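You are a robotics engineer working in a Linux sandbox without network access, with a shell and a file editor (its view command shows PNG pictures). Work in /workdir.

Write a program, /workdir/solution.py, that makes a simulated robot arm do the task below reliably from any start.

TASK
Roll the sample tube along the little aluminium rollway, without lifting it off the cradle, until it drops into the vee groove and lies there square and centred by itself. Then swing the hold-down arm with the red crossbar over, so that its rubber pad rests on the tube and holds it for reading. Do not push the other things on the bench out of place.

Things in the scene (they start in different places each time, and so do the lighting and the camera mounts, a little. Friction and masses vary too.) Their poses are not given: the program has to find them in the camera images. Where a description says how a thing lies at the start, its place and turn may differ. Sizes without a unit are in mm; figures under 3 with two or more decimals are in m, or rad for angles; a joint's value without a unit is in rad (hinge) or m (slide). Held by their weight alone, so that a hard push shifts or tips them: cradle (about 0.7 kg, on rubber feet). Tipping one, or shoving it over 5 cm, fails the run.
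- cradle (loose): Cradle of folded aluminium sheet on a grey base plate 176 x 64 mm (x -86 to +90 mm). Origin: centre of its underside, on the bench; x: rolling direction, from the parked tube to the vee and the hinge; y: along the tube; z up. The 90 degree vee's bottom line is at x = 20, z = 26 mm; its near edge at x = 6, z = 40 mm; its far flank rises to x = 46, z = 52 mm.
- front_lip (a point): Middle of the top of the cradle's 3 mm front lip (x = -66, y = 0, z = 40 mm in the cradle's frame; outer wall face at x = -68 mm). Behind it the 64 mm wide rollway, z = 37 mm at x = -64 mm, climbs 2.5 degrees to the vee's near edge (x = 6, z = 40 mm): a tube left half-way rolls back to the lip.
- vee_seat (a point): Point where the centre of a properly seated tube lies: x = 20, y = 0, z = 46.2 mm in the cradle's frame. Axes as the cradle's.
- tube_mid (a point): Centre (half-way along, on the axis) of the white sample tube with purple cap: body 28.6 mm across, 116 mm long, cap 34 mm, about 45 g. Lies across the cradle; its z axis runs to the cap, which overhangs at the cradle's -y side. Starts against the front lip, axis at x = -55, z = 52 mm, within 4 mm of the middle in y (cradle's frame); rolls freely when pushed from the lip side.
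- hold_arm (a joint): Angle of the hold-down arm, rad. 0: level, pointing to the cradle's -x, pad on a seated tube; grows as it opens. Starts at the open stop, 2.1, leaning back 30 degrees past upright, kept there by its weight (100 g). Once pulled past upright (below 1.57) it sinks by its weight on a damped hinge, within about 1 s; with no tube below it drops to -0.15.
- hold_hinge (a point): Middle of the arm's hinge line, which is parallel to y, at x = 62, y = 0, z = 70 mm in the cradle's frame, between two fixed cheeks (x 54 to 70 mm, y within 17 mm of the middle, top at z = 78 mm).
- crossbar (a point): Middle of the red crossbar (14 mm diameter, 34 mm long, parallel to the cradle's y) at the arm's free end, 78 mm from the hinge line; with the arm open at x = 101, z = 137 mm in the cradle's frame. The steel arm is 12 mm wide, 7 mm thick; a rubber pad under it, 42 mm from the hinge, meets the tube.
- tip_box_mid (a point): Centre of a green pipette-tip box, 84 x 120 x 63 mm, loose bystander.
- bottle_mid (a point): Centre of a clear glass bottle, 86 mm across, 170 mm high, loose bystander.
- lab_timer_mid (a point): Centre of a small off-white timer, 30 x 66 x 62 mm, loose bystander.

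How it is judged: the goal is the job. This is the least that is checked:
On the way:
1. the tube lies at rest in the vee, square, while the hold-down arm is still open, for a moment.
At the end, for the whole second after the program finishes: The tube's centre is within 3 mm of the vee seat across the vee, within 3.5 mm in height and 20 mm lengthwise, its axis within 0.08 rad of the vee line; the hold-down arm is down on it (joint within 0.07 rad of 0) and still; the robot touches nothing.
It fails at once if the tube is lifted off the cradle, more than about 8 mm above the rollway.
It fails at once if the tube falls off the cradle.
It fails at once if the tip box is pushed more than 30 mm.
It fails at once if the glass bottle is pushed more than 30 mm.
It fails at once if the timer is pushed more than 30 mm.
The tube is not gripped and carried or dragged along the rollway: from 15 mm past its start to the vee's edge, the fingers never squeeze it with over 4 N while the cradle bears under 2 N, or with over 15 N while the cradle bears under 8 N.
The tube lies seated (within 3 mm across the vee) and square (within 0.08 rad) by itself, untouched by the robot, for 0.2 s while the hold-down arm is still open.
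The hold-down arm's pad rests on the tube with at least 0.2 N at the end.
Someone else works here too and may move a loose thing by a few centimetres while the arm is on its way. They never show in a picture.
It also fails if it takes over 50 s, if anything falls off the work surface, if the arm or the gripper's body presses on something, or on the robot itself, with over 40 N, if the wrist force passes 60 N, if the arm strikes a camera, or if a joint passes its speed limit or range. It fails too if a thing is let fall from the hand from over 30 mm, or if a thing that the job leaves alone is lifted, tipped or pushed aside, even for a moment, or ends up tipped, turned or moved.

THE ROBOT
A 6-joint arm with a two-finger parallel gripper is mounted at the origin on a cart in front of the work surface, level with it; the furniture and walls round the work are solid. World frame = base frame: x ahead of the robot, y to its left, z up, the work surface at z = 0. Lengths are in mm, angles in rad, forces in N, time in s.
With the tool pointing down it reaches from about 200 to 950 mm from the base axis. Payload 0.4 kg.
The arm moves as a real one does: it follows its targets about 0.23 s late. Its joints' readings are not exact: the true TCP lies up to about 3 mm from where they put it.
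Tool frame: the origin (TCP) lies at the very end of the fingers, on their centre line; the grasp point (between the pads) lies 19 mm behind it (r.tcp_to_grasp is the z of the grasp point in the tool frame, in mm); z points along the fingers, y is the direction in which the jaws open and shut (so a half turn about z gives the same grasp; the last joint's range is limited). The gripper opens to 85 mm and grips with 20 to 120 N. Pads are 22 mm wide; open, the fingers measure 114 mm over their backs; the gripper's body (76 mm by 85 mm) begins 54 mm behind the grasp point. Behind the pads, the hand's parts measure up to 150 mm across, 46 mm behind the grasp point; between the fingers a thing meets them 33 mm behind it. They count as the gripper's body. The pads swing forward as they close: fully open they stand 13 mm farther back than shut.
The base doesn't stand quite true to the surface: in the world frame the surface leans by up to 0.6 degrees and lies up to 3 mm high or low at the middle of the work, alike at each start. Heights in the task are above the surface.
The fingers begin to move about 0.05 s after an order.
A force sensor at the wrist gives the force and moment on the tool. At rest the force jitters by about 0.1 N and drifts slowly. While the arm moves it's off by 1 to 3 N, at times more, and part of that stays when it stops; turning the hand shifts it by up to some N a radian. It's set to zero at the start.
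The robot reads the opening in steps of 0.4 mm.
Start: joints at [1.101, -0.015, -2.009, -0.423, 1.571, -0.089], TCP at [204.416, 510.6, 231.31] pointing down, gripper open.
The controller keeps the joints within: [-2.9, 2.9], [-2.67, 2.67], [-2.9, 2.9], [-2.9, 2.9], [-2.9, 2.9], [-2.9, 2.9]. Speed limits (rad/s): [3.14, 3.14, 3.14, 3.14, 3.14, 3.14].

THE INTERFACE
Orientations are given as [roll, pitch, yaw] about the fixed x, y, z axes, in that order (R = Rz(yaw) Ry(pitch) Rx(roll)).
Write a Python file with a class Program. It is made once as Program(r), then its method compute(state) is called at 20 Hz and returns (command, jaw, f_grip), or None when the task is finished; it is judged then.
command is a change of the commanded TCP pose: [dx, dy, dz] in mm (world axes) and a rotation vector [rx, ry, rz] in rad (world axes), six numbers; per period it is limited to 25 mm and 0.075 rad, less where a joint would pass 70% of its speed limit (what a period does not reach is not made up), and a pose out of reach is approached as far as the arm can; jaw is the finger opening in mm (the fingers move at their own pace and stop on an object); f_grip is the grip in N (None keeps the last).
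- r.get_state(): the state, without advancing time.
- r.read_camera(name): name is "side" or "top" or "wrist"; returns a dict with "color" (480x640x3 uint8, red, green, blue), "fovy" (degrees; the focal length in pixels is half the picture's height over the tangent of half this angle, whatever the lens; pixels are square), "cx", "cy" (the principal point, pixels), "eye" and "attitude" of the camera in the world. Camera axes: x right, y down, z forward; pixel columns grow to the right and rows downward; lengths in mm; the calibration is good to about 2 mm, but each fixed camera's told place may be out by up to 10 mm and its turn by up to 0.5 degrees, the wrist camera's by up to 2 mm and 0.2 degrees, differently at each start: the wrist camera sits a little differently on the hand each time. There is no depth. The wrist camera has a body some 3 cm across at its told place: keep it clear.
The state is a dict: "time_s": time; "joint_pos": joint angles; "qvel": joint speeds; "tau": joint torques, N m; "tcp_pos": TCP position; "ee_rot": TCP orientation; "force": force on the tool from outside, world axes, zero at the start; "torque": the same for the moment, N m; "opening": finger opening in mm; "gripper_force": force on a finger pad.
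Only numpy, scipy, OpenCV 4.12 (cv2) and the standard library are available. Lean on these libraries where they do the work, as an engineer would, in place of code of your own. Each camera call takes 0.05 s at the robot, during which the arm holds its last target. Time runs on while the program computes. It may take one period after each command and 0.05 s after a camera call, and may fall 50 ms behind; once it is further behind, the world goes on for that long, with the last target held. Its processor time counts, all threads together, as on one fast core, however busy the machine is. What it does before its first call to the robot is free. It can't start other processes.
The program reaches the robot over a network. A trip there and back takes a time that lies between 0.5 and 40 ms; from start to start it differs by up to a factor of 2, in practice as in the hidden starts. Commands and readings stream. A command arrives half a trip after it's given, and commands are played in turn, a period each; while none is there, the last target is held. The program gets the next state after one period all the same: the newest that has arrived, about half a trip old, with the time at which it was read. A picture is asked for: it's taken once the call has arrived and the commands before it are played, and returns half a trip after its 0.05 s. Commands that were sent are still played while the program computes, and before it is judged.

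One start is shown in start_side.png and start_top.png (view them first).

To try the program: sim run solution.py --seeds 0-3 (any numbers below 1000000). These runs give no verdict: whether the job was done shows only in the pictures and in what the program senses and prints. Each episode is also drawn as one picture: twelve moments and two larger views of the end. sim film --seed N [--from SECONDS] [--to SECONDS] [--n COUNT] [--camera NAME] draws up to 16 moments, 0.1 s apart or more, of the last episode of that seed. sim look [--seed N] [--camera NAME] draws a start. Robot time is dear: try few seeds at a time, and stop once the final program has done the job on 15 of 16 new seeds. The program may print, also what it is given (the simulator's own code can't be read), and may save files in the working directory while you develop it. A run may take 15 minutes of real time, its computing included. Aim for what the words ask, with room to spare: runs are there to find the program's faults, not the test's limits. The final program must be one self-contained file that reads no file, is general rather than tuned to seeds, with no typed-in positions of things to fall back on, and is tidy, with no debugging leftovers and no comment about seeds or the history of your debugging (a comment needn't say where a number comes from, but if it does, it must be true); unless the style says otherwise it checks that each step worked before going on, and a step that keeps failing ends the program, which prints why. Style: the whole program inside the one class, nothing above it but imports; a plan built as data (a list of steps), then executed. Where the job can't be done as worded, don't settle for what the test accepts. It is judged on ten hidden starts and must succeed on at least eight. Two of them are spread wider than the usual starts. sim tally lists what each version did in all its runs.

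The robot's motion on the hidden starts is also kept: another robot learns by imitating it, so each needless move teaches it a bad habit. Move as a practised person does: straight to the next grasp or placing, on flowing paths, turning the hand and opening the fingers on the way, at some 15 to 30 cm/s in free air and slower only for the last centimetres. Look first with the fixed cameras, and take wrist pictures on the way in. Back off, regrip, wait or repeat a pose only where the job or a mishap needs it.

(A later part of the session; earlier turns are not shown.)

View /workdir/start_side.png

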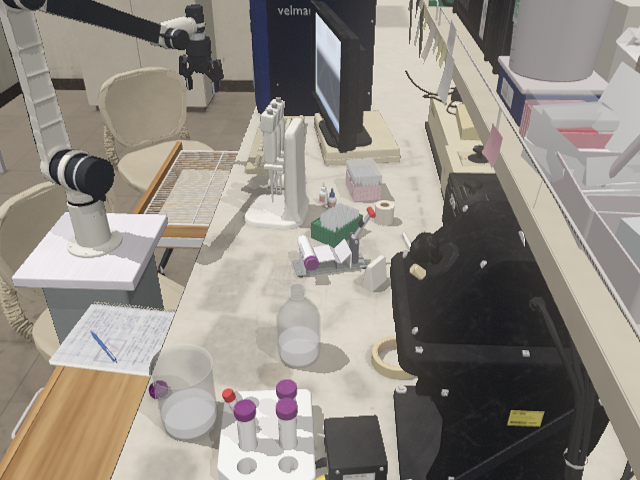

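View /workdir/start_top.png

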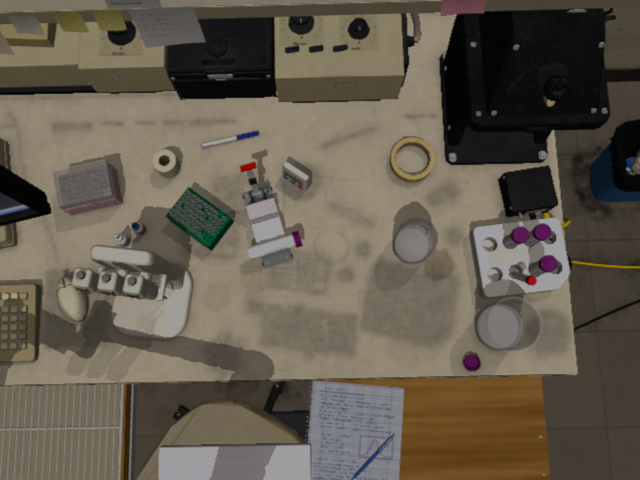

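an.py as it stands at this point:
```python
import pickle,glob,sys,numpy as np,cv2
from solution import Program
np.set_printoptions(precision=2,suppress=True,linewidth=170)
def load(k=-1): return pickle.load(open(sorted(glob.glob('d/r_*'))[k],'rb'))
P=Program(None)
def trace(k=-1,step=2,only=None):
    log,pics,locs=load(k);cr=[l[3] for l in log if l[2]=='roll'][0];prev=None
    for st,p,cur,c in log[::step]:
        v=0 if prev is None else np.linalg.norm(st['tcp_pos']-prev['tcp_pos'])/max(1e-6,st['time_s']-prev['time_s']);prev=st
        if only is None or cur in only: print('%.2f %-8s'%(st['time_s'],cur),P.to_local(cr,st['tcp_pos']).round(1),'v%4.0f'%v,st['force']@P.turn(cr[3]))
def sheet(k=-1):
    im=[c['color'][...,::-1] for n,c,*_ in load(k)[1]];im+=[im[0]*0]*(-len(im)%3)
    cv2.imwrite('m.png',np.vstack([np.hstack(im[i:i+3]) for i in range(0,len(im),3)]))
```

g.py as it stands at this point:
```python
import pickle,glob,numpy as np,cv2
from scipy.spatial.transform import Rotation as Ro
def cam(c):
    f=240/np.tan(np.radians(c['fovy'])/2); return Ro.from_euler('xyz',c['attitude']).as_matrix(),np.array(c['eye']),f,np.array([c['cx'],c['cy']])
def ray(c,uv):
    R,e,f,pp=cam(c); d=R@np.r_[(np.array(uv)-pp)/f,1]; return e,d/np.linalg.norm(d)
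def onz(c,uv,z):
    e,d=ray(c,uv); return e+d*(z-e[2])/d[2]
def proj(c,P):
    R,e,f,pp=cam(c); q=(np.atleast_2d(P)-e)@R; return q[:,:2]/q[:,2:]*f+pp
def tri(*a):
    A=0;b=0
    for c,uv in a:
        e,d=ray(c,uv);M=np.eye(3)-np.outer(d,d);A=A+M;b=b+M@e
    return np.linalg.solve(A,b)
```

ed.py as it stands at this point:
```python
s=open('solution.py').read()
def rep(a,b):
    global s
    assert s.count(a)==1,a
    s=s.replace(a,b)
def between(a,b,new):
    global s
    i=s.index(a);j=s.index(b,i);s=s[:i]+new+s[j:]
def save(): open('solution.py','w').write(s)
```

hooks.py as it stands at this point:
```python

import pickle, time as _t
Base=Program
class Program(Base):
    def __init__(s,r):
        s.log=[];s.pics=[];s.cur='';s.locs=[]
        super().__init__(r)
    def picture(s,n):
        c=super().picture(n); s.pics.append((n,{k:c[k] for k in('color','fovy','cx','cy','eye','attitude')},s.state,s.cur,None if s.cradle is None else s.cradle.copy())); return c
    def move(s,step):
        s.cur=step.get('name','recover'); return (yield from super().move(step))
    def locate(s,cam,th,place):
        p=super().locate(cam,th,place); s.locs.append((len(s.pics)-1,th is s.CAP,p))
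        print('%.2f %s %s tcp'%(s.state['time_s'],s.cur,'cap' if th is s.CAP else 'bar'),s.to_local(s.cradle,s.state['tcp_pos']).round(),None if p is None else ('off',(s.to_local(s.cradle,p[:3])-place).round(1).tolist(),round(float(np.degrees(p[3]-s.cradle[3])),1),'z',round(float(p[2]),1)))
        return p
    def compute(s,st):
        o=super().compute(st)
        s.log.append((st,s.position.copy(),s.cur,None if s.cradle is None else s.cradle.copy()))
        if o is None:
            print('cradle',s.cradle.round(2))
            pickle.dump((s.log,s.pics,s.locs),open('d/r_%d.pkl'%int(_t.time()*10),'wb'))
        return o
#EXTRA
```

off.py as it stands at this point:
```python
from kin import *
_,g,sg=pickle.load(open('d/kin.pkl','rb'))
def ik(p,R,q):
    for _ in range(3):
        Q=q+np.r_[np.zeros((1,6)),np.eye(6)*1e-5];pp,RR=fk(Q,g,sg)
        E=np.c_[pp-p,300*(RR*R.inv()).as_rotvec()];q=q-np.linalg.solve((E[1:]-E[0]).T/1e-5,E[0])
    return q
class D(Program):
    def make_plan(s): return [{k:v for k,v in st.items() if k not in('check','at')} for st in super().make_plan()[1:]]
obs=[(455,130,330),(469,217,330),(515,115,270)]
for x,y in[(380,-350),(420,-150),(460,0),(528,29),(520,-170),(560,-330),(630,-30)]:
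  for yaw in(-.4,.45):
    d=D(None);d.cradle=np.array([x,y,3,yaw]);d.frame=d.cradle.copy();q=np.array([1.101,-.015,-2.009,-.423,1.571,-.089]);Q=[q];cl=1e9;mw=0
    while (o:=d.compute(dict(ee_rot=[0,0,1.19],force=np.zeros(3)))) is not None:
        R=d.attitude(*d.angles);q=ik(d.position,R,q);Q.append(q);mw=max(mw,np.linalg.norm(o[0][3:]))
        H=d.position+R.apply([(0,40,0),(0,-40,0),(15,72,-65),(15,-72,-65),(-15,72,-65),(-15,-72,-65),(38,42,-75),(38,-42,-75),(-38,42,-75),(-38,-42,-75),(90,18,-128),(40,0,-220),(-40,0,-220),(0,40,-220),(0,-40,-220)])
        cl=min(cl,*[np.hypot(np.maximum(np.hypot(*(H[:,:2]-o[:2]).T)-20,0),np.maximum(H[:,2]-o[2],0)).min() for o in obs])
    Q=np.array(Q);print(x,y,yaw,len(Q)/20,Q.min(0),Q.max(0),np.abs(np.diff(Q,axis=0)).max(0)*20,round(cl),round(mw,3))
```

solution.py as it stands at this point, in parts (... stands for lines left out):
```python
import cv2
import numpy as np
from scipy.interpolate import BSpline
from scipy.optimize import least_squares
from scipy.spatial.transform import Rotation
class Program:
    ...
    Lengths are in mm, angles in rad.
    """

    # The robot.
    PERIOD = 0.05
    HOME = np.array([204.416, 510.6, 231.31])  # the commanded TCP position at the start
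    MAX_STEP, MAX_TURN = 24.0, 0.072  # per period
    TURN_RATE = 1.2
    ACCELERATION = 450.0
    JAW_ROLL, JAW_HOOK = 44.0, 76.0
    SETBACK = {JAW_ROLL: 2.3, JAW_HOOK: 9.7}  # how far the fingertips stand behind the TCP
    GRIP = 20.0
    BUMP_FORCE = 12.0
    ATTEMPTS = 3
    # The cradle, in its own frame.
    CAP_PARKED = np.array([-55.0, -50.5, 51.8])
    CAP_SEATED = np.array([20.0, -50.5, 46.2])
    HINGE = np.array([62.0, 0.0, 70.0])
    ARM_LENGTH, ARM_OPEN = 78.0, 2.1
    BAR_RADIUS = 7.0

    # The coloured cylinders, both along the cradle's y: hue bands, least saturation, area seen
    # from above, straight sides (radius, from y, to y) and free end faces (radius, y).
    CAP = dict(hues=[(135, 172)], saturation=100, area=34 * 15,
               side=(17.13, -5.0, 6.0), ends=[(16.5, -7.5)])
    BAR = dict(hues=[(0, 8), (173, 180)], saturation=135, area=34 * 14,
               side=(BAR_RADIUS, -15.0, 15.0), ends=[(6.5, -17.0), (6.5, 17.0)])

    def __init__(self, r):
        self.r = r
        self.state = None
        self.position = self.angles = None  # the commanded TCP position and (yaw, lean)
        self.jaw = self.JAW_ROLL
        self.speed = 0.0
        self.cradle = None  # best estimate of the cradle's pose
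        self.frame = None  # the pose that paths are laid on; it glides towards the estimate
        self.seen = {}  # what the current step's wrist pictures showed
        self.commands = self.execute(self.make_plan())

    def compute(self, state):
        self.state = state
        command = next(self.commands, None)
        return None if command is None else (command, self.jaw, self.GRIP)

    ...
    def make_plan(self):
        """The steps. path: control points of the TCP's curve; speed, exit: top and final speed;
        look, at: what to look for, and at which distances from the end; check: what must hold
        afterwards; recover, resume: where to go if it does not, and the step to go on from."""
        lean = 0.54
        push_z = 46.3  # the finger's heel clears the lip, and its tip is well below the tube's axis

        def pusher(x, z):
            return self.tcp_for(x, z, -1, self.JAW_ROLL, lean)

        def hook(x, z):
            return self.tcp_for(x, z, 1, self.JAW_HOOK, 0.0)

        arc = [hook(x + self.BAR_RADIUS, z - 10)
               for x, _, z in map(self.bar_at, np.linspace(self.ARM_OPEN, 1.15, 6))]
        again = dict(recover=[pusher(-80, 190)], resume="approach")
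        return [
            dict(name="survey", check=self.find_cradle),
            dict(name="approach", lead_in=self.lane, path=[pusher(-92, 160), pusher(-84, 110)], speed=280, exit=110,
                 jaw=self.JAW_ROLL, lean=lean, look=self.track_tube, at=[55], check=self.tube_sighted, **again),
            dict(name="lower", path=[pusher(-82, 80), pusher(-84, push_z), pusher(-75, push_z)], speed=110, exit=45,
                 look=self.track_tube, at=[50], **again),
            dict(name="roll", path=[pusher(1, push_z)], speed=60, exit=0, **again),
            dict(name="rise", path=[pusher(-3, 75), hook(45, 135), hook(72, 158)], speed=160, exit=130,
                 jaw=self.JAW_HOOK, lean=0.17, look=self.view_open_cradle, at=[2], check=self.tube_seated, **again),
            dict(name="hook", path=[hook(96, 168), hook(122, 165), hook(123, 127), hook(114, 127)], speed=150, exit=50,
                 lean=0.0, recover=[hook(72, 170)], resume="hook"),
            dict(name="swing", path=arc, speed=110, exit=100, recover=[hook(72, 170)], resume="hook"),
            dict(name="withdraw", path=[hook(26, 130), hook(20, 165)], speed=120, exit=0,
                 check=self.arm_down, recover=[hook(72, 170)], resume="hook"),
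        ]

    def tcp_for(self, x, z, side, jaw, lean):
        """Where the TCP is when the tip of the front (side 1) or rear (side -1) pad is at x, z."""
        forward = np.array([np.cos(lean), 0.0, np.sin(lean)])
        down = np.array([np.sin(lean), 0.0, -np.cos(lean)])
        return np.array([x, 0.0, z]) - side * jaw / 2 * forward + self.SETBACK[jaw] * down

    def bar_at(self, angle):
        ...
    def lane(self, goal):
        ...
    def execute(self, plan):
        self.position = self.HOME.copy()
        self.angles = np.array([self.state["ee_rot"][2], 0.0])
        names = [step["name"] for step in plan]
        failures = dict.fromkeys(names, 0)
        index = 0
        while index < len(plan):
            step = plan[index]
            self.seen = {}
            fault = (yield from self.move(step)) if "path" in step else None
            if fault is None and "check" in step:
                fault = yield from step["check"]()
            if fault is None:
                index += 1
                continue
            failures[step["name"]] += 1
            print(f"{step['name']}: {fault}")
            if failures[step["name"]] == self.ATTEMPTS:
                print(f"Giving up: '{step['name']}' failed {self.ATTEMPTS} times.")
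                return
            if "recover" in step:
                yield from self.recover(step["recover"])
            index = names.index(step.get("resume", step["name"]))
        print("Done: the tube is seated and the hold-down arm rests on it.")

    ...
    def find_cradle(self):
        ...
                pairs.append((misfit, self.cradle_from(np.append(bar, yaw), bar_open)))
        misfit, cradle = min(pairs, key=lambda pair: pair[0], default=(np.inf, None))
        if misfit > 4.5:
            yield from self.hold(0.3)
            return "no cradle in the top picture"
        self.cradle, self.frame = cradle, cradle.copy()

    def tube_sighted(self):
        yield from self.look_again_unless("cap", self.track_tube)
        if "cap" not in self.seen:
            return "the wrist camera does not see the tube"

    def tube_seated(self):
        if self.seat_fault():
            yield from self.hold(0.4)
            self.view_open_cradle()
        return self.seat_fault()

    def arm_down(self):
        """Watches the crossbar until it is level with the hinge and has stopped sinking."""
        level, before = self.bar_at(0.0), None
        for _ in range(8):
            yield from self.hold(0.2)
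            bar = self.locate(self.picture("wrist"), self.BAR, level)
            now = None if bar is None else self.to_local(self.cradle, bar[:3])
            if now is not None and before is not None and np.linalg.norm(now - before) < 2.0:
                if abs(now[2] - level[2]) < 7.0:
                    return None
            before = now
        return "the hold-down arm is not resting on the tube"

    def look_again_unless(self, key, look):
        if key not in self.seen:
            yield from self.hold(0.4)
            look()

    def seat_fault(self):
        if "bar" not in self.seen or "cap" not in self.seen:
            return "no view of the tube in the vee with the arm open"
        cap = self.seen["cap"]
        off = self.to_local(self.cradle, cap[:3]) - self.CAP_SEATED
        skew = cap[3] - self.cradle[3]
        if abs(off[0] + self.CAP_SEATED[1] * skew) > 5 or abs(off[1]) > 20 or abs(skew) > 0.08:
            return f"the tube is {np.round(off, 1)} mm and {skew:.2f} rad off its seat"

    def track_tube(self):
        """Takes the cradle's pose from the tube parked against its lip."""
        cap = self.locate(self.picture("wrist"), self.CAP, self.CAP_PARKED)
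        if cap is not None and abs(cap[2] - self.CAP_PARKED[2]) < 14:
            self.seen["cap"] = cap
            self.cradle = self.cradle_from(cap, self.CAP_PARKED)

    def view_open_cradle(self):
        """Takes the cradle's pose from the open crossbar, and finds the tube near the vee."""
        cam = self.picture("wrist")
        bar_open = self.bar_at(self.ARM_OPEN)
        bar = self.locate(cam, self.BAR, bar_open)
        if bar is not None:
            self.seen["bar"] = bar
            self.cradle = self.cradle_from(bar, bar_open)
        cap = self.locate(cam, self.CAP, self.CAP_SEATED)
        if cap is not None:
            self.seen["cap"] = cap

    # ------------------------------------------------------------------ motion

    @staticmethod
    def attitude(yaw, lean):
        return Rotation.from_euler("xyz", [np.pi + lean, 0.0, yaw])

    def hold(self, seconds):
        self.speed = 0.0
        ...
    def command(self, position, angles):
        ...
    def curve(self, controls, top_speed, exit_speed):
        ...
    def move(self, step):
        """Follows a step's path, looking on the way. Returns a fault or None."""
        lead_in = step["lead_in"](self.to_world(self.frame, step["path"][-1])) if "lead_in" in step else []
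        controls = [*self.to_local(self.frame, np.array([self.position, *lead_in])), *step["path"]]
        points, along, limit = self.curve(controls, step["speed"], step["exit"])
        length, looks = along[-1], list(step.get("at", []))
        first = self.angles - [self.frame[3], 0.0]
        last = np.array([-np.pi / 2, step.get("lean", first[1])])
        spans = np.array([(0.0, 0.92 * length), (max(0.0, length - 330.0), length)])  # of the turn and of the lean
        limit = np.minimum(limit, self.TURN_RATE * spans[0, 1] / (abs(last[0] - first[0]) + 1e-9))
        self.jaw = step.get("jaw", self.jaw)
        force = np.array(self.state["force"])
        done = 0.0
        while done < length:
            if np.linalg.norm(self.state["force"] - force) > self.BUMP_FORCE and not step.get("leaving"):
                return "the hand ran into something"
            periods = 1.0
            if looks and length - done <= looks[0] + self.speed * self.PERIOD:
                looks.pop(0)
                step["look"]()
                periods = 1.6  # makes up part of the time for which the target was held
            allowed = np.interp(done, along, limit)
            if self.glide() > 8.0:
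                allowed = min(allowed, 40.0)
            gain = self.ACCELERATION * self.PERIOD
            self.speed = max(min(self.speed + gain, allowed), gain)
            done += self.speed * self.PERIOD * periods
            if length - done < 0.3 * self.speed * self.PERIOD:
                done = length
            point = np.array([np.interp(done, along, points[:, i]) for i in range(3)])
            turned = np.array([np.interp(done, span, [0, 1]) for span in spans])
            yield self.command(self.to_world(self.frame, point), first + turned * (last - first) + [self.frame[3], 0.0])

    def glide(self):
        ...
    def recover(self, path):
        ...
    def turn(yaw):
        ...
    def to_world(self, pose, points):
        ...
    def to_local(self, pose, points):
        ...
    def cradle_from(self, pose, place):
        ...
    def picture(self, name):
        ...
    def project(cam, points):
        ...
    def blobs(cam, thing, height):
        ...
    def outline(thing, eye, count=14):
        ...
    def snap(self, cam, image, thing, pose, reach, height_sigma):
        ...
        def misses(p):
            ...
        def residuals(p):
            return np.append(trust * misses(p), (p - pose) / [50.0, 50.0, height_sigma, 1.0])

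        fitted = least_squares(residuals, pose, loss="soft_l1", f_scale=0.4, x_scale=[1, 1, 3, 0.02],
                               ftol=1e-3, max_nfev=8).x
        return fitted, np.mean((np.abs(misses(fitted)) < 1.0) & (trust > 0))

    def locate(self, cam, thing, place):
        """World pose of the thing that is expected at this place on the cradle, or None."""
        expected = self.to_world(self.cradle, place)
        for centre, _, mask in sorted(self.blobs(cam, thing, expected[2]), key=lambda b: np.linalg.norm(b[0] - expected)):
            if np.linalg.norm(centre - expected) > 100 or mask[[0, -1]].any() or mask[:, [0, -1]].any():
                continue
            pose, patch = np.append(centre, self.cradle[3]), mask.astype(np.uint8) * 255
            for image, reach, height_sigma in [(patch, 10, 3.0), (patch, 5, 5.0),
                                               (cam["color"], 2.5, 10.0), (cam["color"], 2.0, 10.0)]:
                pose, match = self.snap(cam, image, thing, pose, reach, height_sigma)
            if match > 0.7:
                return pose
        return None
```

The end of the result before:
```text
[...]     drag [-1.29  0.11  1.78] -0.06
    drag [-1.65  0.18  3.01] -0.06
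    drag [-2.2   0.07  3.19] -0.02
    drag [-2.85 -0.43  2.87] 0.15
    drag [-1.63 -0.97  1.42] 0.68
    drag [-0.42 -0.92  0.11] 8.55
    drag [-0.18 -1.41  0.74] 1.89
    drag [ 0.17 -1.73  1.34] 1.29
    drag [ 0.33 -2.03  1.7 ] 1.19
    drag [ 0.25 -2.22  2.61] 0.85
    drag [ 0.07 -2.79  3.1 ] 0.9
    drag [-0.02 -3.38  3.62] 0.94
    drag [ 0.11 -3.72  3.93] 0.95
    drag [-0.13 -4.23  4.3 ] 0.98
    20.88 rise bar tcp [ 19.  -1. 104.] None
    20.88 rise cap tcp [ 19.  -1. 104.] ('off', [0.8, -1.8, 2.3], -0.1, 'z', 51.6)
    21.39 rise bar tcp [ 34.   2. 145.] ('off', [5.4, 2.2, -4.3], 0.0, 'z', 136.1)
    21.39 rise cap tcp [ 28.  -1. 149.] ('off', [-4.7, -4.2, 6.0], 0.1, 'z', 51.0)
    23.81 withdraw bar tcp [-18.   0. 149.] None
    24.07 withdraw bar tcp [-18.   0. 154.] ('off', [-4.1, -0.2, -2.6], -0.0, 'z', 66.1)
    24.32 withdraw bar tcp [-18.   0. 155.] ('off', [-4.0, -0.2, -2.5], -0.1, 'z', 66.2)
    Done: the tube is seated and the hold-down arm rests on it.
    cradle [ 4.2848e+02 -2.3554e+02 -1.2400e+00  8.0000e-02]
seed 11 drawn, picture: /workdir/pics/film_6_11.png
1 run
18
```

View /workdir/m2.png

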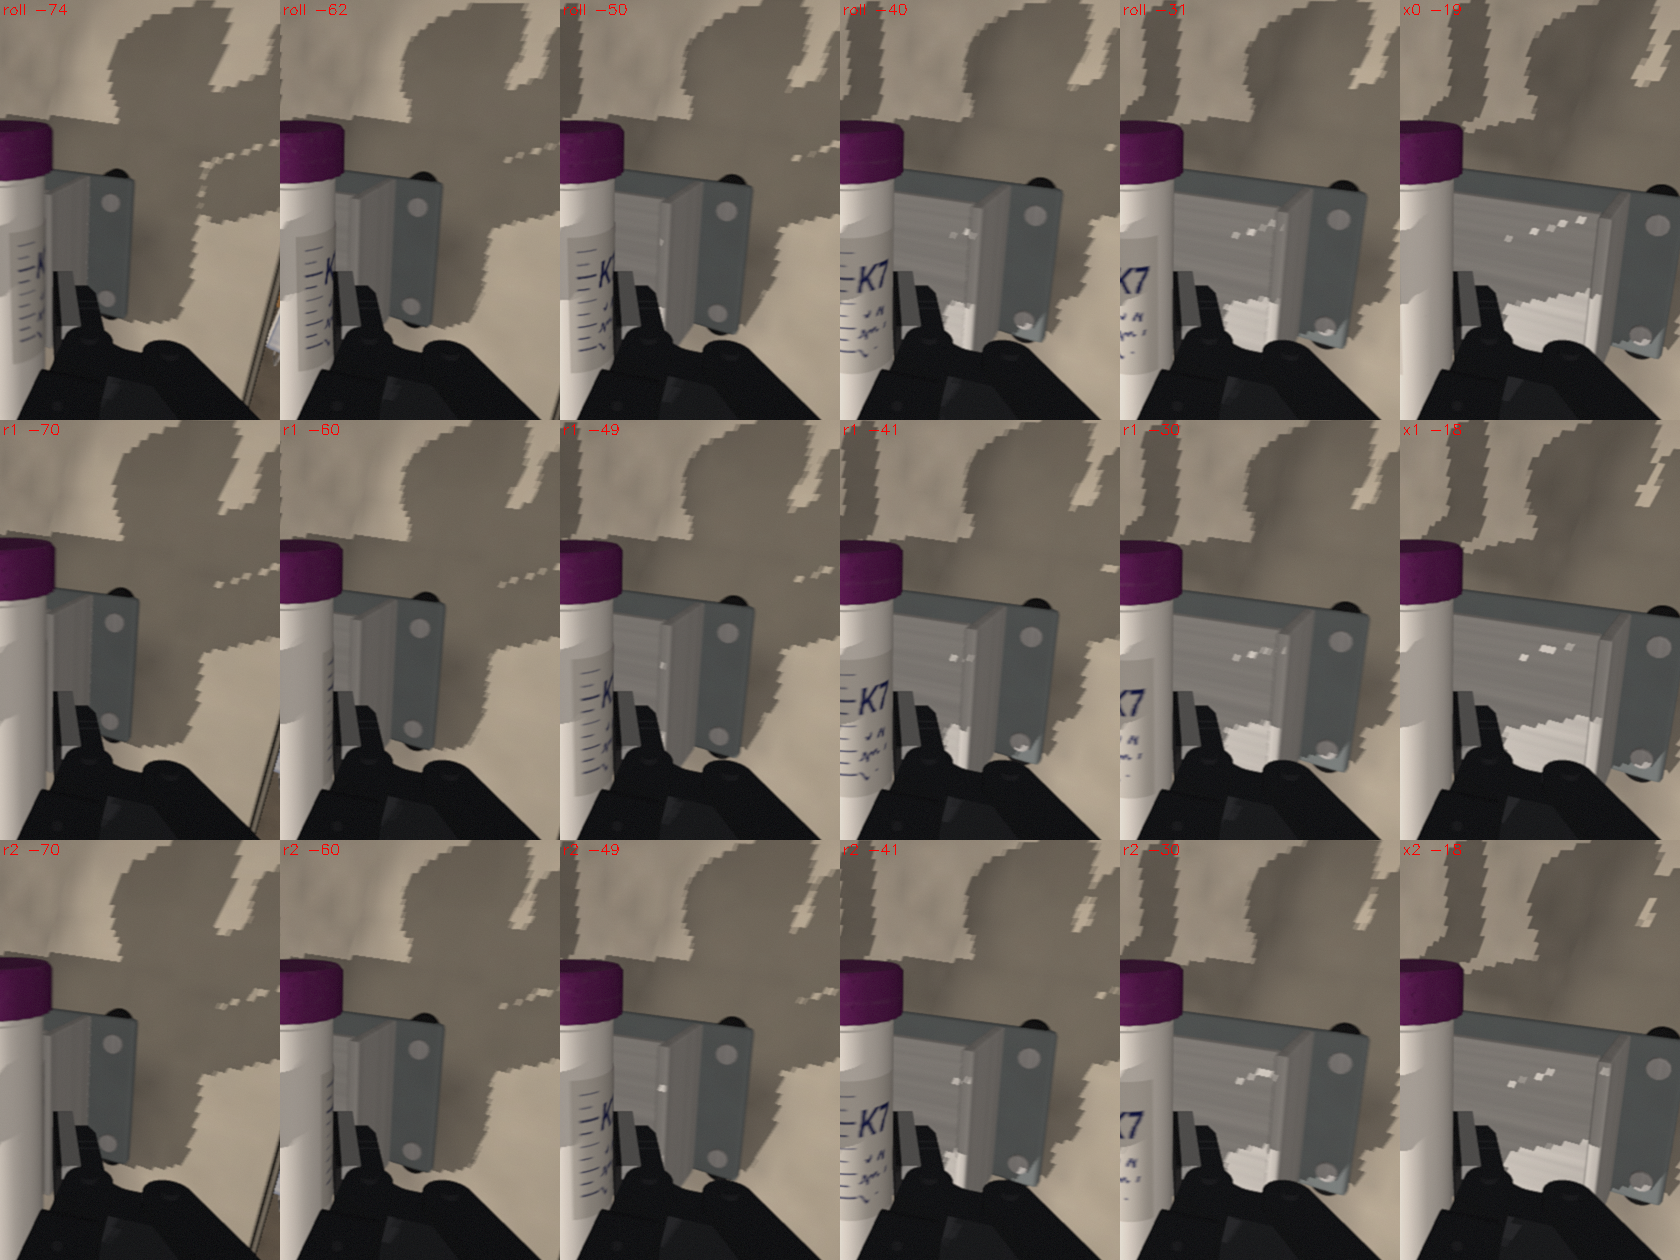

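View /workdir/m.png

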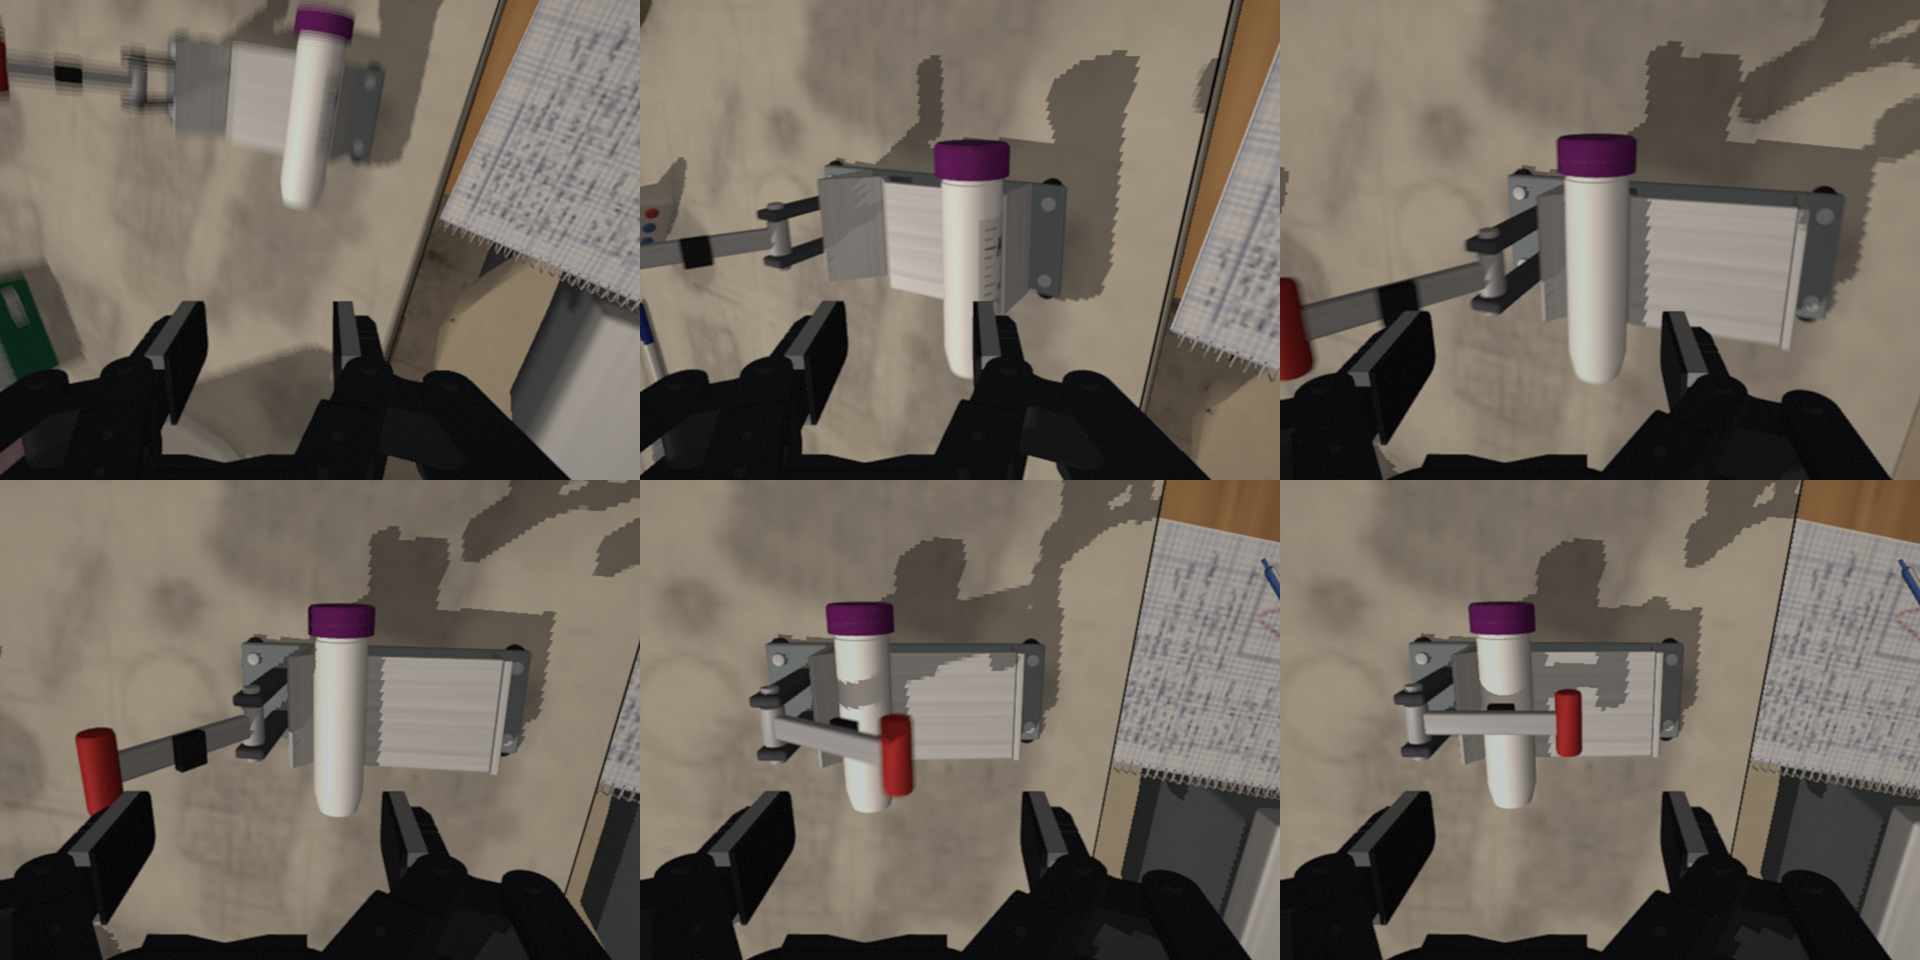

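```bash
cd /workdir; cat > t6.py <<'E'
from an import *
from g import tri
class R:
    def read_camera(s,n): return s.c
r=R();P=Program(r)
for k,z0 in((-1,None),(-2,None),(-4,None)):
    log,pics,locs=load(k);cr0=[l[3] for l in log if l[2]=='roll'][0];print('run',k,cr0);rays=[]
    for n,c,st,cur,cr in pics:
        if n!='wrist':continue
        r.c=c;cam=P.picture(n);P.cradle=cr0
        cap=P.locate(cam,P.CAP,np.array([-20,-50,50.]));out=''
        if cap is not None:
            l=P.to_local(cr0,cap[:3]);out=f'{l} {np.degrees(cap[3]-cr0[3]):.1f}'
            if l[0]<-53.5: rays.append((c,P.project(cam,cap[:3])))
            else: out+=' dz %.1f'%(l[2]-(51.8+(l[0]+55)*.0437 if l[0]<8 else 46.2))
        if cur in('rise','withdraw'):
          for B in(P.BAR,dict(P.BAR,side=(6.8,-15,3),ends=[(6.3,-17)])):
            b=P.locate(cam,B,P.bar_at(2.1 if cur=='rise' else 0))
            if b is not None: out+=f' bar {P.to_local(cr0,b[:3])} {np.degrees(b[3]-cr0[3]):.1f}'
        print(cur,P.to_local(cr0,c['eye']).round(),out)
    if len(rays)>1: print('tri',P.to_local(cr0,tri(*rays)))
E
python3 t6.py; python3 -c "
from an import *
trace(step=2,only=['rise','hook','swing','withdraw'])"
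```

```text
run -1 [ 423.24 -238.21    3.1     0.08]
approach [-158.  -24.  323.] [-55.   -50.42  53.33] -0.2
lower [-155.  -75.  233.] [-55.   -50.5   51.81] 0.0
roll [-143.  -75.  175.] [-54.43 -50.06  52.51] 0.0
roll [-131.  -75.  173.] [-47.88 -49.89  53.  ] 0.1 dz 0.9
roll [-119.  -75.  173.] [-37.15 -49.71  54.34] 0.2 dz 1.8
roll [-108.  -74.  173.] [-26.51 -49.67  54.72] 0.1 dz 1.7
roll [-100.  -75.  173.] [-18.38 -49.67  54.88] 0.2 dz 1.5
x0 [-88. -74. 173.] [ -5.61 -49.64  54.8 ] 0.4 dz 0.8
r1 [-139.  -74.  170.] [-54.61 -49.87  52.85] 0.4
r1 [-129.  -74.  170.] [-47.2  -50.01  53.5 ] 0.2 dz 1.4
r1 [-118.  -74.  170.] [-36.25 -50.    53.6 ] 0.4 dz 1.0
r1 [-109.  -75.  170.] [-28.26 -50.    54.39] 0.2 dz 1.4
r1 [-99. -75. 170.] [-17.83 -49.97  54.29] 0.3 dz 0.9
x1 [-87. -74. 170.] [ -6.4  -50.03  55.12] 0.3 dz 1.2
r2 [-139.  -74.  168.] [-54.28 -50.14  52.34] 0.3
r2 [-129.  -74.  168.] [-48.3  -50.42  53.78] 0.2 dz 1.7
r2 [-118.  -74.  168.] [-37.59 -50.42  53.82] 0.3 dz 1.3
r2 [-110.  -75.  168.] [-29.79 -50.44  54.37] 0.2 dz 1.5
r2 [-99. -75. 168.] [-19.01 -50.42  54.31] 0.2 dz 0.9
x2 [-87. -74. 168.] [ -7.62 -50.47  55.24] 0.2 dz 1.4
rise [-45. -76. 234.] [ 20.87 -52.25  48.3 ] -0.0 dz 2.1
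rise [ -9. -73. 282.] [ 20.76 -52.47  47.89] 0.1 dz 1.7 bar [106.83   2.24 132.99] 0.0 bar [101.61  -0.32 139.6 ] 0.4
withdraw [-31. -72. 288.] [ 20.74 -52.19  48.48] 0.2 dz 2.3 bar [-1.61  6.48 90.79] -0.2
withdraw [-31. -72. 293.] [ 20.75 -52.24  48.27] 0.2 dz 2.1 bar [-14.62   2.06  63.03] -0.0 bar [-15.08   1.01  67.16] 0.9
withdraw [-31. -72. 293.] [ 20.83 -52.16  47.9 ] 0.1 dz 1.7 bar [-14.6    1.98  63.19] -0.1 bar [-15.02   0.94  67.09] 0.6
tri [-55.52 -50.4   53.89]
run -2 [ 566.25 -299.57    5.29    0.3 ]
approach [-66.   3. 295.] [-54.84 -50.56  51.88] 0.2
u [-43. -15. 264.] [-55.   -50.5   51.76] -0.0
roll [-64.  75. 187.] 
roll [-51.  75. 188.] 
roll [-39.  74. 187.] 
roll [-26.  74. 187.] 
roll [-14.  74. 187.] 
r1 [-123.   76.  181.] 
r1 [-110.   75.  182.] 
r1 [-98.  74. 182.] 
r1 [-86.  74. 182.] 
r1 [-73.  74. 182.] 
r2 [-111.   75.  187.] 
r2 [-99.  74. 187.] 
r2 [-86.  74. 187.] 
r2 [-74.  74. 187.] 
r2 [-62.  74. 187.] 
tri [-54.91 -50.24  53.36]
run -4 [ 566.47 -299.43    6.25    0.3 ]
approach [-113.   72.  332.] 
approach [-62.  -1. 289.] [-55.03 -50.72  51.28] 0.2
lower [-37. -18. 257.] [-55.14 -50.85  50.21] 0.1
rise [ 92. -20. 283.] [ 20.99 -51.91  44.35] 0.0 dz -1.9 bar [102.08  -1.35 133.45] 0.2 bar [101.69  -1.36 139.47] -0.0
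withdraw [ 75. -21. 306.] [ 21.11 -52.    44.14] -0.2 dz -2.1 bar [-15.38  -1.84  79.66] 0.1 bar [-18.83  -1.76  72.49] 2.4
withdraw [ 71. -20. 308.] [ 21.15 -51.95  44.71] 0.1 dz -1.5 bar [-16.67  -2.12  63.58] 0.3
withdraw [ 70. -20. 309.] [ 21.27 -51.83  45.05] -0.0 dz -1.1 bar [-16.94  -2.11  62.92] 0.3 bar [-22.19  -2.06  50.18] 2.8
tri [-55.03 -50.65  51.53]
20.28 rise     [13.6  2.1 56.7] v  49 [-0.5   0.56  0.75]
20.38 rise     [16.7  1.3 56.4] v  32 [-0.26 -0.61 -0.01]
20.48 rise     [17.7  1.  58.9] v  27 [-0.36  0.52 -0.06]
20.58 rise     [17.9  0.5 66. ] v  71 [-0.01 -0.02 -1.15]
20.68 rise     [17.6 -0.2 76.9] v 109 [-0.31  0.09 -0.7 ]
20.78 rise     [17.8 -0.8 90.1] v 133 [-0.92 -0.01 -0.64]
20.88 rise     [ 19.3  -1.1 104.4] v 144 [-0.91 -0.38 -0.78]
21.04 rise     [ 25.2  -0.6 125.5] v 139 [-0.74  0.05  0.49]
21.14 rise     [ 30.1   0.8 135.2] v 109 [ 0.73 -0.16  1.41]
21.24 rise     [ 32.5   1.4 140.8] v  62 [0.38 0.51 0.87]
21.34 rise     [ 33.4   1.7 143.6] v  30 [-0.06 -0.18  0.18]
21.51 hook     [ 33.8   1.  146.3] v  17 [-0.31 -0.11 -0.08]
21.61 hook     [ 34.4   0.2 147.4] v  15 [-0.59  0.58 -0.04]
21.71 hook     [ 37.8  -0.3 148.4] v  36 [-0.68  0.85  0.13]
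21.81 hook     [ 44.4   0.3 149. ] v  67 [-1.49 -0.04  0.29]
21.91 hook     [ 54.3   0.8 150. ] v  99 [-0.47  1.67  0.02]
22.01 hook     [ 64.8   1.  149.9] v 105 [-0.92  0.51  0.83]
22.11 hook     [ 73.8   1.5 147. ] v  95 [-0.87 -0.15  0.97]
22.21 hook     [ 80.7   2.3 140.4] v  96 [ 0.19 -0.18  1.51]
22.31 hook     [ 85.1   4.  131.1] v 104 [0.37 0.4  0.34]
22.41 swing    [ 84.9   3.7 122.6] v  85 [ 0.91  0.26 -0.23]
22.51 swing    [ 82.8   2.8 118.3] v  49 [ 0.38  0.36 -0.41]
22.61 swing    [ 79.2   2.8 117.3] v  37 [ 0.23 -0.1  -0.08]
22.71 swing    [ 71.    2.7 117.9] v  82 [ 1.74 -0.06  0.38]
22.81 swing    [ 61.7   2.2 120.8] v  97 [1.81 0.19 2.06]
22.91 swing    [ 50.7   2.  122.2] v 111 [ 0.7  -0.23  0.82]
23.01 swing    [ 39.5   2.  122.5] v 112 [0.15 0.33 1.63]
23.11 withdraw [ 28.    2.3 121.3] v 115 [ 1.09  0.03 -0.06]
23.21 withdraw [ 17.5   2.2 119.6] v 106 [-0.35  0.12  0.47]
23.31 withdraw [  8.7   2.2 118.7] v  89 [ 0.3   0.55 -0.18]
23.41 withdraw [  1.9   1.1 121.1] v  73 [-0.14  0.52 -0.43]
23.51 withdraw [ -4.1   0.2 126.8] v  83 [-0.5   0.88 -0.71]
23.61 withdraw [ -7.9   0.8 134.7] v  88 [-0.38  0.77  0.28]
23.71 withdraw [-11.2   2.  140.7] v  70 [-0.54  0.59  0.09]
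23.81 withdraw [-12.6   2.6 145. ] v  45 [-0.23  0.5   0.17]
23.97 withdraw [-12.8   2.6 148.8] v  24 [ 0.13  0.08 -0.1 ]
24.07 withdraw [-12.8   2.5 149.8] v  10 [ 0.08  0.35 -0.07]
24.23 withdraw [-12.7   2.4 150.5] v   5 [-0.02  0.35  0.22]
24.32 withdraw [-12.6   2.3 150.7] v   2 [-0.21  0.59  0.25]
```

```bash
cd /workdir; python3 - <<'E'
from ed import *
rep("    TURN_RATE = 1.2","    TURN_RATES = np.array([1.2, 0.5])  # of yaw and lean, per second")
between("    # The coloured cylinders","    def __init__",'''    # The coloured cylinders, both along the cradle's y: hue bands, least saturation, area seen from
    # above, and the outline as it shows in pictures: straight sides (radius, from y, to y) and free
    # end faces (radius, y). A finger hides the far half of the open crossbar.
    CAP = dict(hues=[(135, 172)], saturation=100, area=34 * 15, side=(17.13, -5.0, 6.0), ends=[(16.5, -7.5)])
    BAR = dict(hues=[(0, 8), (173, 180)], saturation=135, area=34 * 14,
               side=(6.8, -14.0, 14.0), ends=[(6.3, -16.4), (6.3, 16.4)])
    HALF_BAR = dict(BAR, side=(6.8, -14.0, 2.0), ends=[(6.3, -16.4)])

''')
rep('''        self.seen = {}  # what the current step's wrist pictures showed
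''','''        self.search = 100.0  # how far from its expected place the parked tube is looked for
        self.cap = None  # the cap's pose in the current step's latest wrist picture
''')
rep("            self.seen = {}\n","            self.cap = None\n")
between('''        """The steps.''','''    def tcp_for''','''        """The steps. path: control points of the TCP's curve; speed, exit: top and final speed;
        jaw, lean: the hand's shape by the end; look, at: a wrist picture and its distance from the end;
        check: what must hold afterwards; recover, resume: where to go if not, and the step to go on from."""
        lean = 0.54

        def pusher(x, z):
            return self.tcp_for(x, z, -1, self.JAW_ROLL, lean)

        def hook(x, z):
            return self.tcp_for(x, z, 1, self.JAW_HOOK, 0.0)

        # The pusher's heel, 4 mm below its tip, passes about 3.5 mm above the lip and the rollway.
        rollway = [pusher(-58, 47.6), pusher(-48, 44.6), pusher(1, 47.0)]
        arc = [hook(x + self.BAR_RADIUS, z - 10)
               for x, _, z in map(self.bar_at, np.linspace(self.ARM_OPEN, 1.15, 6))]
        roll_again = dict(recover=[pusher(-80, 190)], resume="approach")
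        hook_again = dict(recover=[hook(40, 170)], resume="cross")
        return [
            dict(name="survey", check=self.find_cradle),
            dict(name="approach", lead_in=self.lane, path=[pusher(-92, 160), pusher(-85, 110)], speed=280, exit=120,
                 jaw=self.JAW_ROLL, lean=lean, look=self.track_tube, at=20, check=self.tube_sighted, **roll_again),
            dict(name="lower", path=[pusher(-82, 80), pusher(-85, 47.5), pusher(-78, 47.5)], speed=120, exit=30,
                 look=self.track_tube, at=1, check=self.tube_ahead, **roll_again),
            dict(name="roll", path=rollway, speed=60, exit=0, **roll_again),
            dict(name="rise", path=[pusher(-2, 70), hook(50, 125)], speed=150, exit=150,
                 jaw=self.JAW_HOOK, lean=0.28, **roll_again),
            dict(name="cross", path=[hook(60, 160), hook(98, 163)], speed=150, exit=110,
                 lean=0.08, look=self.view_open_cradle, at=1, check=self.tube_seated, **roll_again),
            dict(name="hook", path=[hook(122, 164), hook(123, 127), hook(114, 127)], speed=130, exit=50,
                 lean=0.0, **hook_again),
            dict(name="swing", path=arc, speed=110, exit=100, **hook_again),
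            dict(name="withdraw", path=[hook(26, 130), hook(20, 165)], speed=120, exit=0,
                 check=self.arm_down, **hook_again),
        ]

''')
between("    def tube_sighted","    # ------------------------------------------------------------------ motion",'''    def tube_sighted(self):
        if self.cap is None:
            yield from self.hold(0.4)
            self.track_tube()
        if self.cap is None:
            return "the wrist camera does not see the tube at the lip"

    def tube_ahead(self):
        """The tube must still lie where the finger has been lowered for it."""
        fault = yield from self.tube_sighted()
        if fault is None and np.linalg.norm(self.cap[:3] - self.to_world(self.frame, self.CAP_PARKED)) > 10:
            fault = "the cradle has moved"
        return fault

    def tube_seated(self):
        if self.seat_fault():
            yield from self.hold(0.4)
            self.view_open_cradle()
        return self.seat_fault()

    def seat_fault(self):
        if self.cap is None:
            return "the wrist camera does not see the tube in the vee"
        off = self.to_local(self.cradle, self.cap[:3]) - self.CAP_SEATED
        skew = self.cap[3] - self.cradle[3]
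        if abs(off[0] + self.CAP_SEATED[1] * skew) > 4 or abs(off[1]) > 20 or abs(skew) > 0.08:
            return f"the tube is {np.round(off, 1)} mm and {skew:.2f} rad off its seat"

    def arm_down(self):
        """Watches the crossbar until it is level with the hinge and has stopped sinking."""
        level, before = self.bar_at(0.0), None
        for _ in range(8):
            yield from self.hold(0.25)
            bar = self.locate(self.picture("wrist"), self.BAR, level, 60.0)
            now = None if bar is None else self.to_local(self.cradle, bar[:3])
            if now is not None and before is not None:
                if np.linalg.norm(now - before) < 2.5 and abs(now[2] - level[2]) < 6.0:
                    return None
            before = now
        return "the hold-down arm is not resting on the tube"

    def track_tube(self):
        """Takes the cradle's pose from the tube parked against its lip."""
        self.cap = self.locate(self.picture("wrist"), self.CAP, self.CAP_PARKED, self.search)
        if self.cap is not None:
            self.cradle = self.cradle_from(self.cap, self.CAP_PARKED)
            self.search = 55.0  # from now on a tube in the vee is not taken for a parked one

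    def view_open_cradle(self):
        """Corrects the cradle's place by the open crossbar, and finds the tube."""
        cam = self.picture("wrist")
        bar_open = self.bar_at(self.ARM_OPEN)
        bar = self.locate(cam, self.HALF_BAR, bar_open, 60.0, height_known=True)
        if bar is not None:
            if abs(bar[3] - self.cradle[3]) < 0.05:
                bar[3] = self.cradle[3]  # the short bar shows only a large turn reliably
            self.cradle = self.cradle_from(bar, bar_open)
        self.cap = self.locate(cam, self.CAP, self.CAP_SEATED, 100.0)

''')
rep('''        length, looks = along[-1], list(step.get("at", []))''','''        length, look = along[-1], step.get("look")''')
rep('''        limit = np.minimum(limit, self.TURN_RATE * spans[0, 1] / (abs(last[0] - first[0]) + 1e-9))''','''        limit = np.minimum(limit, np.min(self.TURN_RATES * np.ptp(spans, axis=1) / (np.abs(last - first) + 1e-9)))''')
between("            if looks and","            allowed =",'''            if look and length - done <= step["at"] + 1.3 * self.speed * self.PERIOD:
                look()
                look, periods = None, 1.4  # makes up part of the time for which the target was held
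''')
between("    def locate(","        return None\n" ,'''    def locate(self, cam, thing, place, within, height_known=False):
        """World pose of the thing that is expected near this place on the cradle, or None.
        Unless it is known, its height comes from its size in the picture."""
        expected = self.to_world(self.cradle, place)
        candidates = sorted(self.blobs(cam, thing, expected[2]), key=lambda b: np.linalg.norm(b[0] - expected))
        for centre, _, mask in candidates:
            if np.linalg.norm(centre - expected) > within or mask[[0, -1]].any() or mask[:, [0, -1]].any():
                continue
            pose, patch = np.append(centre, self.cradle[3]), mask.astype(np.uint8) * 255
            for image, reach, height_sigma in [(patch, 18, 2.0), (patch, 6, 5.0),
                                               (cam["color"], 3, 10.0), (cam["color"], 2, 10.0)]:
                pose, match = self.snap(cam, image, thing, pose, reach, 0.02 if height_known else height_sigma)
            if match > 0.6 and abs(pose[2] - expected[2]) < 15:
                return pose
''')
save()
h=open('hooks.py').read().replace("def locate(s,cam,th,place):","def locate(s,cam,th,place,*a,**k):").replace("locate(cam,th,place)","locate(cam,th,place,*a,**k)")
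open('hooks.py','w').write(h)
E
tail -22 solution.py
sed -i "s/return \[{k:v for k,v in st.items() if k not in('check','at')}/return [{k:(v if k!='look' else lambda:None) for k,v in st.items() if k!='check'}/" off.py; python3 off.py | grep -v Done
sed -i 's/np.array(\[-20,-50,50.\]))/np.array([-20,-50,50.]),100)/; s/for B in.*/for B in(P.HALF_BAR if cur=="rise" else P.BAR,):/; s/else 0))/else 0),60,cur=="rise")/; s/for k,z0 in.*/for k in(-1,-4):/' t6.py; python3 t6.py
```

```text
        def residuals(p):
            return np.append(trust * misses(p), (p - pose) / [50.0, 50.0, height_sigma, 1.0])

        fitted = least_squares(residuals, pose, loss="soft_l1", f_scale=0.4, x_scale=[1, 1, 3, 0.02],
                               ftol=1e-3, max_nfev=8).x
        return fitted, np.mean((np.abs(misses(fitted)) < 1.0) & (trust > 0))

    def locate(self, cam, thing, place, within, height_known=False):
        """World pose of the thing that is expected near this place on the cradle, or None.
        Unless it is known, its height comes from its size in the picture."""
        expected = self.to_world(self.cradle, place)
        candidates = sorted(self.blobs(cam, thing, expected[2]), key=lambda b: np.linalg.norm(b[0] - expected))
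        for centre, _, mask in candidates:
            if np.linalg.norm(centre - expected) > within or mask[[0, -1]].any() or mask[:, [0, -1]].any():
                continue
            pose, patch = np.append(centre, self.cradle[3]), mask.astype(np.uint8) * 255
            for image, reach, height_sigma in [(patch, 18, 2.0), (patch, 6, 5.0),
                                               (cam["color"], 3, 10.0), (cam["color"], 2, 10.0)]:
                pose, match = self.snap(cam, image, thing, pose, reach, 0.02 if height_known else height_sigma)
            if match > 0.6 and abs(pose[2] - expected[2]) < 15:
                return pose
        return None
380 -350 -0.4 8.4 [-1.05 -0.92 -2.65 -1.87  1.57 -0.09] [ 1.1   0.45 -2.01 -0.04  1.89  1.19] [1.17 1.51 0.69 1.97 0.37 0.83] 99 0.059
380 -350 0.45 8.65 [-1.19 -0.92 -2.53 -1.12  1.57 -0.14] [ 1.1   0.29 -2.01 -0.03  2.11  0.42] [1.08 0.78 0.49 0.77 0.51 0.43] 91 0.044
420 -150 -0.4 8.0 [-0.49 -1.03 -2.84 -2.21  1.57 -0.09] [ 1.1   0.44 -2.01 -0.12  1.69  1.53] [1.05 2.66 0.7  3.25 0.42 1.07] 102 0.063
420 -150 0.45 7.95 [-0.85 -0.92 -2.71 -1.56  1.57 -0.09] [ 1.1   0.26 -2.01 -0.07  2.09  0.79] [1.35 1.25 0.52 1.56 0.47 0.58] 90 0.051
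460 0 -0.4 8.05 [-0.15 -1.03 -2.76 -2.04  1.34 -0.09] [ 1.1   0.43 -2.01 -0.19  1.65  1.98] [0.86 2.16 0.66 2.63 0.82 1.58] 58 0.063
460 0 0.45 7.65 [-0.4  -0.95 -2.77 -1.85  1.57 -0.09] [ 1.1   0.38 -2.01 -0.14  1.97  1.09] [1.3  1.94 0.64 2.45 0.43 1.06] 22 0.058
528 29 -0.4 8.1 [-0.11 -0.93 -2.66 -1.88  1.31 -0.09] [ 1.1   0.48 -2.   -0.14  1.66  2.04] [0.96 1.38 0.67 1.67 0.81 1.56] 5 0.063
528 29 0.45 7.8 [-0.29 -0.88 -2.61 -1.82  1.57 -0.09] [ 1.1   0.46 -2.   -0.13  1.91  1.14] [1.28 1.46 0.69 2.18 0.43 1.27] 25 0.055
520 -170 -0.4 8.0 [-0.45 -0.89 -2.63 -1.98  1.57 -0.09] [ 1.1   0.51 -1.93 -0.09  1.7   1.57] [1.16 1.54 0.74 1.88 0.57 1.33] 96 0.064
520 -170 0.45 8.15 [-0.71 -0.87 -2.52 -1.5   1.57 -0.09] [ 1.1   0.42 -1.98 -0.08  2.06  0.81] [1.24 1.11 0.56 1.62 0.46 0.94] 86 0.048
560 -330 -0.4 8.55 [-0.73 -0.88 -2.52 -1.78  1.57 -0.09] [ 1.1   0.62 -1.62 -0.07  1.74  1.39] [1.   1.09 0.82 1.44 0.37 1.21] 93 0.056
560 -330 0.45 8.75 [-0.88 -0.89 -2.52 -1.21  1.57 -0.1 ] [ 1.1   0.54 -1.72 -0.06  2.09  0.61] [1.01 0.82 0.49 1.   0.48 0.81] 85 0.042
630 -30 -0.4 8.05 [-0.16 -0.72 -2.5  -1.77  1.38 -0.09] [ 1.1   0.6  -1.7  -0.18  1.65  1.9 ] [0.94 1.13 0.76 1.36 0.7  1.35] 29 0.064
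630 -30 0.45 8.0 [-0.32 -0.72 -2.47 -1.62  1.57 -0.09] [ 1.1   0.57 -1.71 -0.17  1.94  1.06] [1.04 1.05 0.72 1.51 0.43 1.  ] 57 0.05
run -1 [ 423.24 -238.21    3.1     0.08]
approach [-158.  -24.  323.] [-55.05 -50.4   53.42] -0.1
lower [-155.  -75.  233.] [-55.  -50.5  51.8] 0.0
roll [-143.  -75.  175.] [-54.43 -50.06  52.51] 0.0
roll [-131.  -75.  173.] [-47.87 -49.89  52.98] 0.0 dz 0.9
roll [-119.  -75.  173.] [-37.14 -49.7   54.32] 0.2 dz 1.7
roll [-108.  -74.  173.] [-26.51 -49.67  54.72] 0.1 dz 1.7
roll [-100.  -75.  173.] [-18.39 -49.67  54.9 ] 0.2 dz 1.5
x0 [-88. -74. 173.] [ -5.62 -49.64  54.8 ] 0.4 dz 0.8
r1 [-139.  -74.  170.] [-54.63 -49.87  52.88] 0.4
r1 [-129.  -74.  170.] [-47.17 -50.    53.47] 0.1 dz 1.3
r1 [-118.  -74.  170.] [-36.24 -50.15  53.59] 1.1 dz 1.0
r1 [-109.  -75.  170.] [-28.26 -50.    54.4 ] 0.1 dz 1.4
r1 [-99. -75. 170.] [-17.83 -49.97  54.29] 0.3 dz 0.9
x1 [-87. -74. 170.] [ -6.41 -50.04  55.15] 0.3 dz 1.2
r2 [-139.  -74.  168.] [-54.29 -50.15  52.36] 0.3
r2 [-129.  -74.  168.] [-48.29 -50.43  53.77] 0.2 dz 1.7
r2 [-118.  -74.  168.] [-37.59 -50.43  53.83] 0.3 dz 1.3
r2 [-110.  -75.  168.] [-29.78 -50.44  54.37] 0.2 dz 1.5
r2 [-99. -75. 168.] [-19.   -50.42  54.31] 0.2 dz 0.9
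x2 [-87. -74. 168.] [ -7.63 -50.46  55.24] 0.2 dz 1.4
rise [-45. -76. 234.] [ 20.86 -52.26  48.32] -0.0 dz 2.1
rise [ -9. -73. 282.] [ 20.75 -52.47  47.91] 0.1 dz 1.7 bar [103.39  -0.07 137.34] 0.4
withdraw [-31. -72. 288.] [ 20.75 -52.18  48.45] 0.1 dz 2.2
withdraw [-31. -72. 293.] [ 20.74 -52.24  48.32] 0.2 dz 2.1 bar [-15.19  -0.46  70.83] -0.1
withdraw [-31. -72. 293.] [ 20.83 -52.16  47.9 ] 0.1 dz 1.7 bar [-15.14  -0.54  70.99] -0.2
tri [-55.52 -50.4   53.9 ]
run -4 [ 566.47 -299.43    6.25    0.3 ]
approach [-113.   72.  332.] 
approach [-62.  -1. 289.] [-55.03 -50.72  51.23] 0.2
lower [-37. -18. 257.] [-55.14 -50.85  50.21] 0.1
rise [ 92. -20. 283.] [ 21.02 -51.9   44.4 ] 0.0 dz -1.8 bar [101.81  -1.95 137.33] 0.2
withdraw [ 75. -21. 306.] [ 21.11 -51.99  44.17] -0.2 dz -2.0
withdraw [ 71. -20. 308.] [ 21.15 -51.94  44.71] 0.1 dz -1.5 bar [-13.65  -2.73  71.95] 0.3
withdraw [ 70. -20. 309.] [ 21.3  -51.82  45.22] -0.0 dz -1.0 bar [-13.91  -2.72  71.33] 0.4
tri [-55.03 -50.65  51.54]
```

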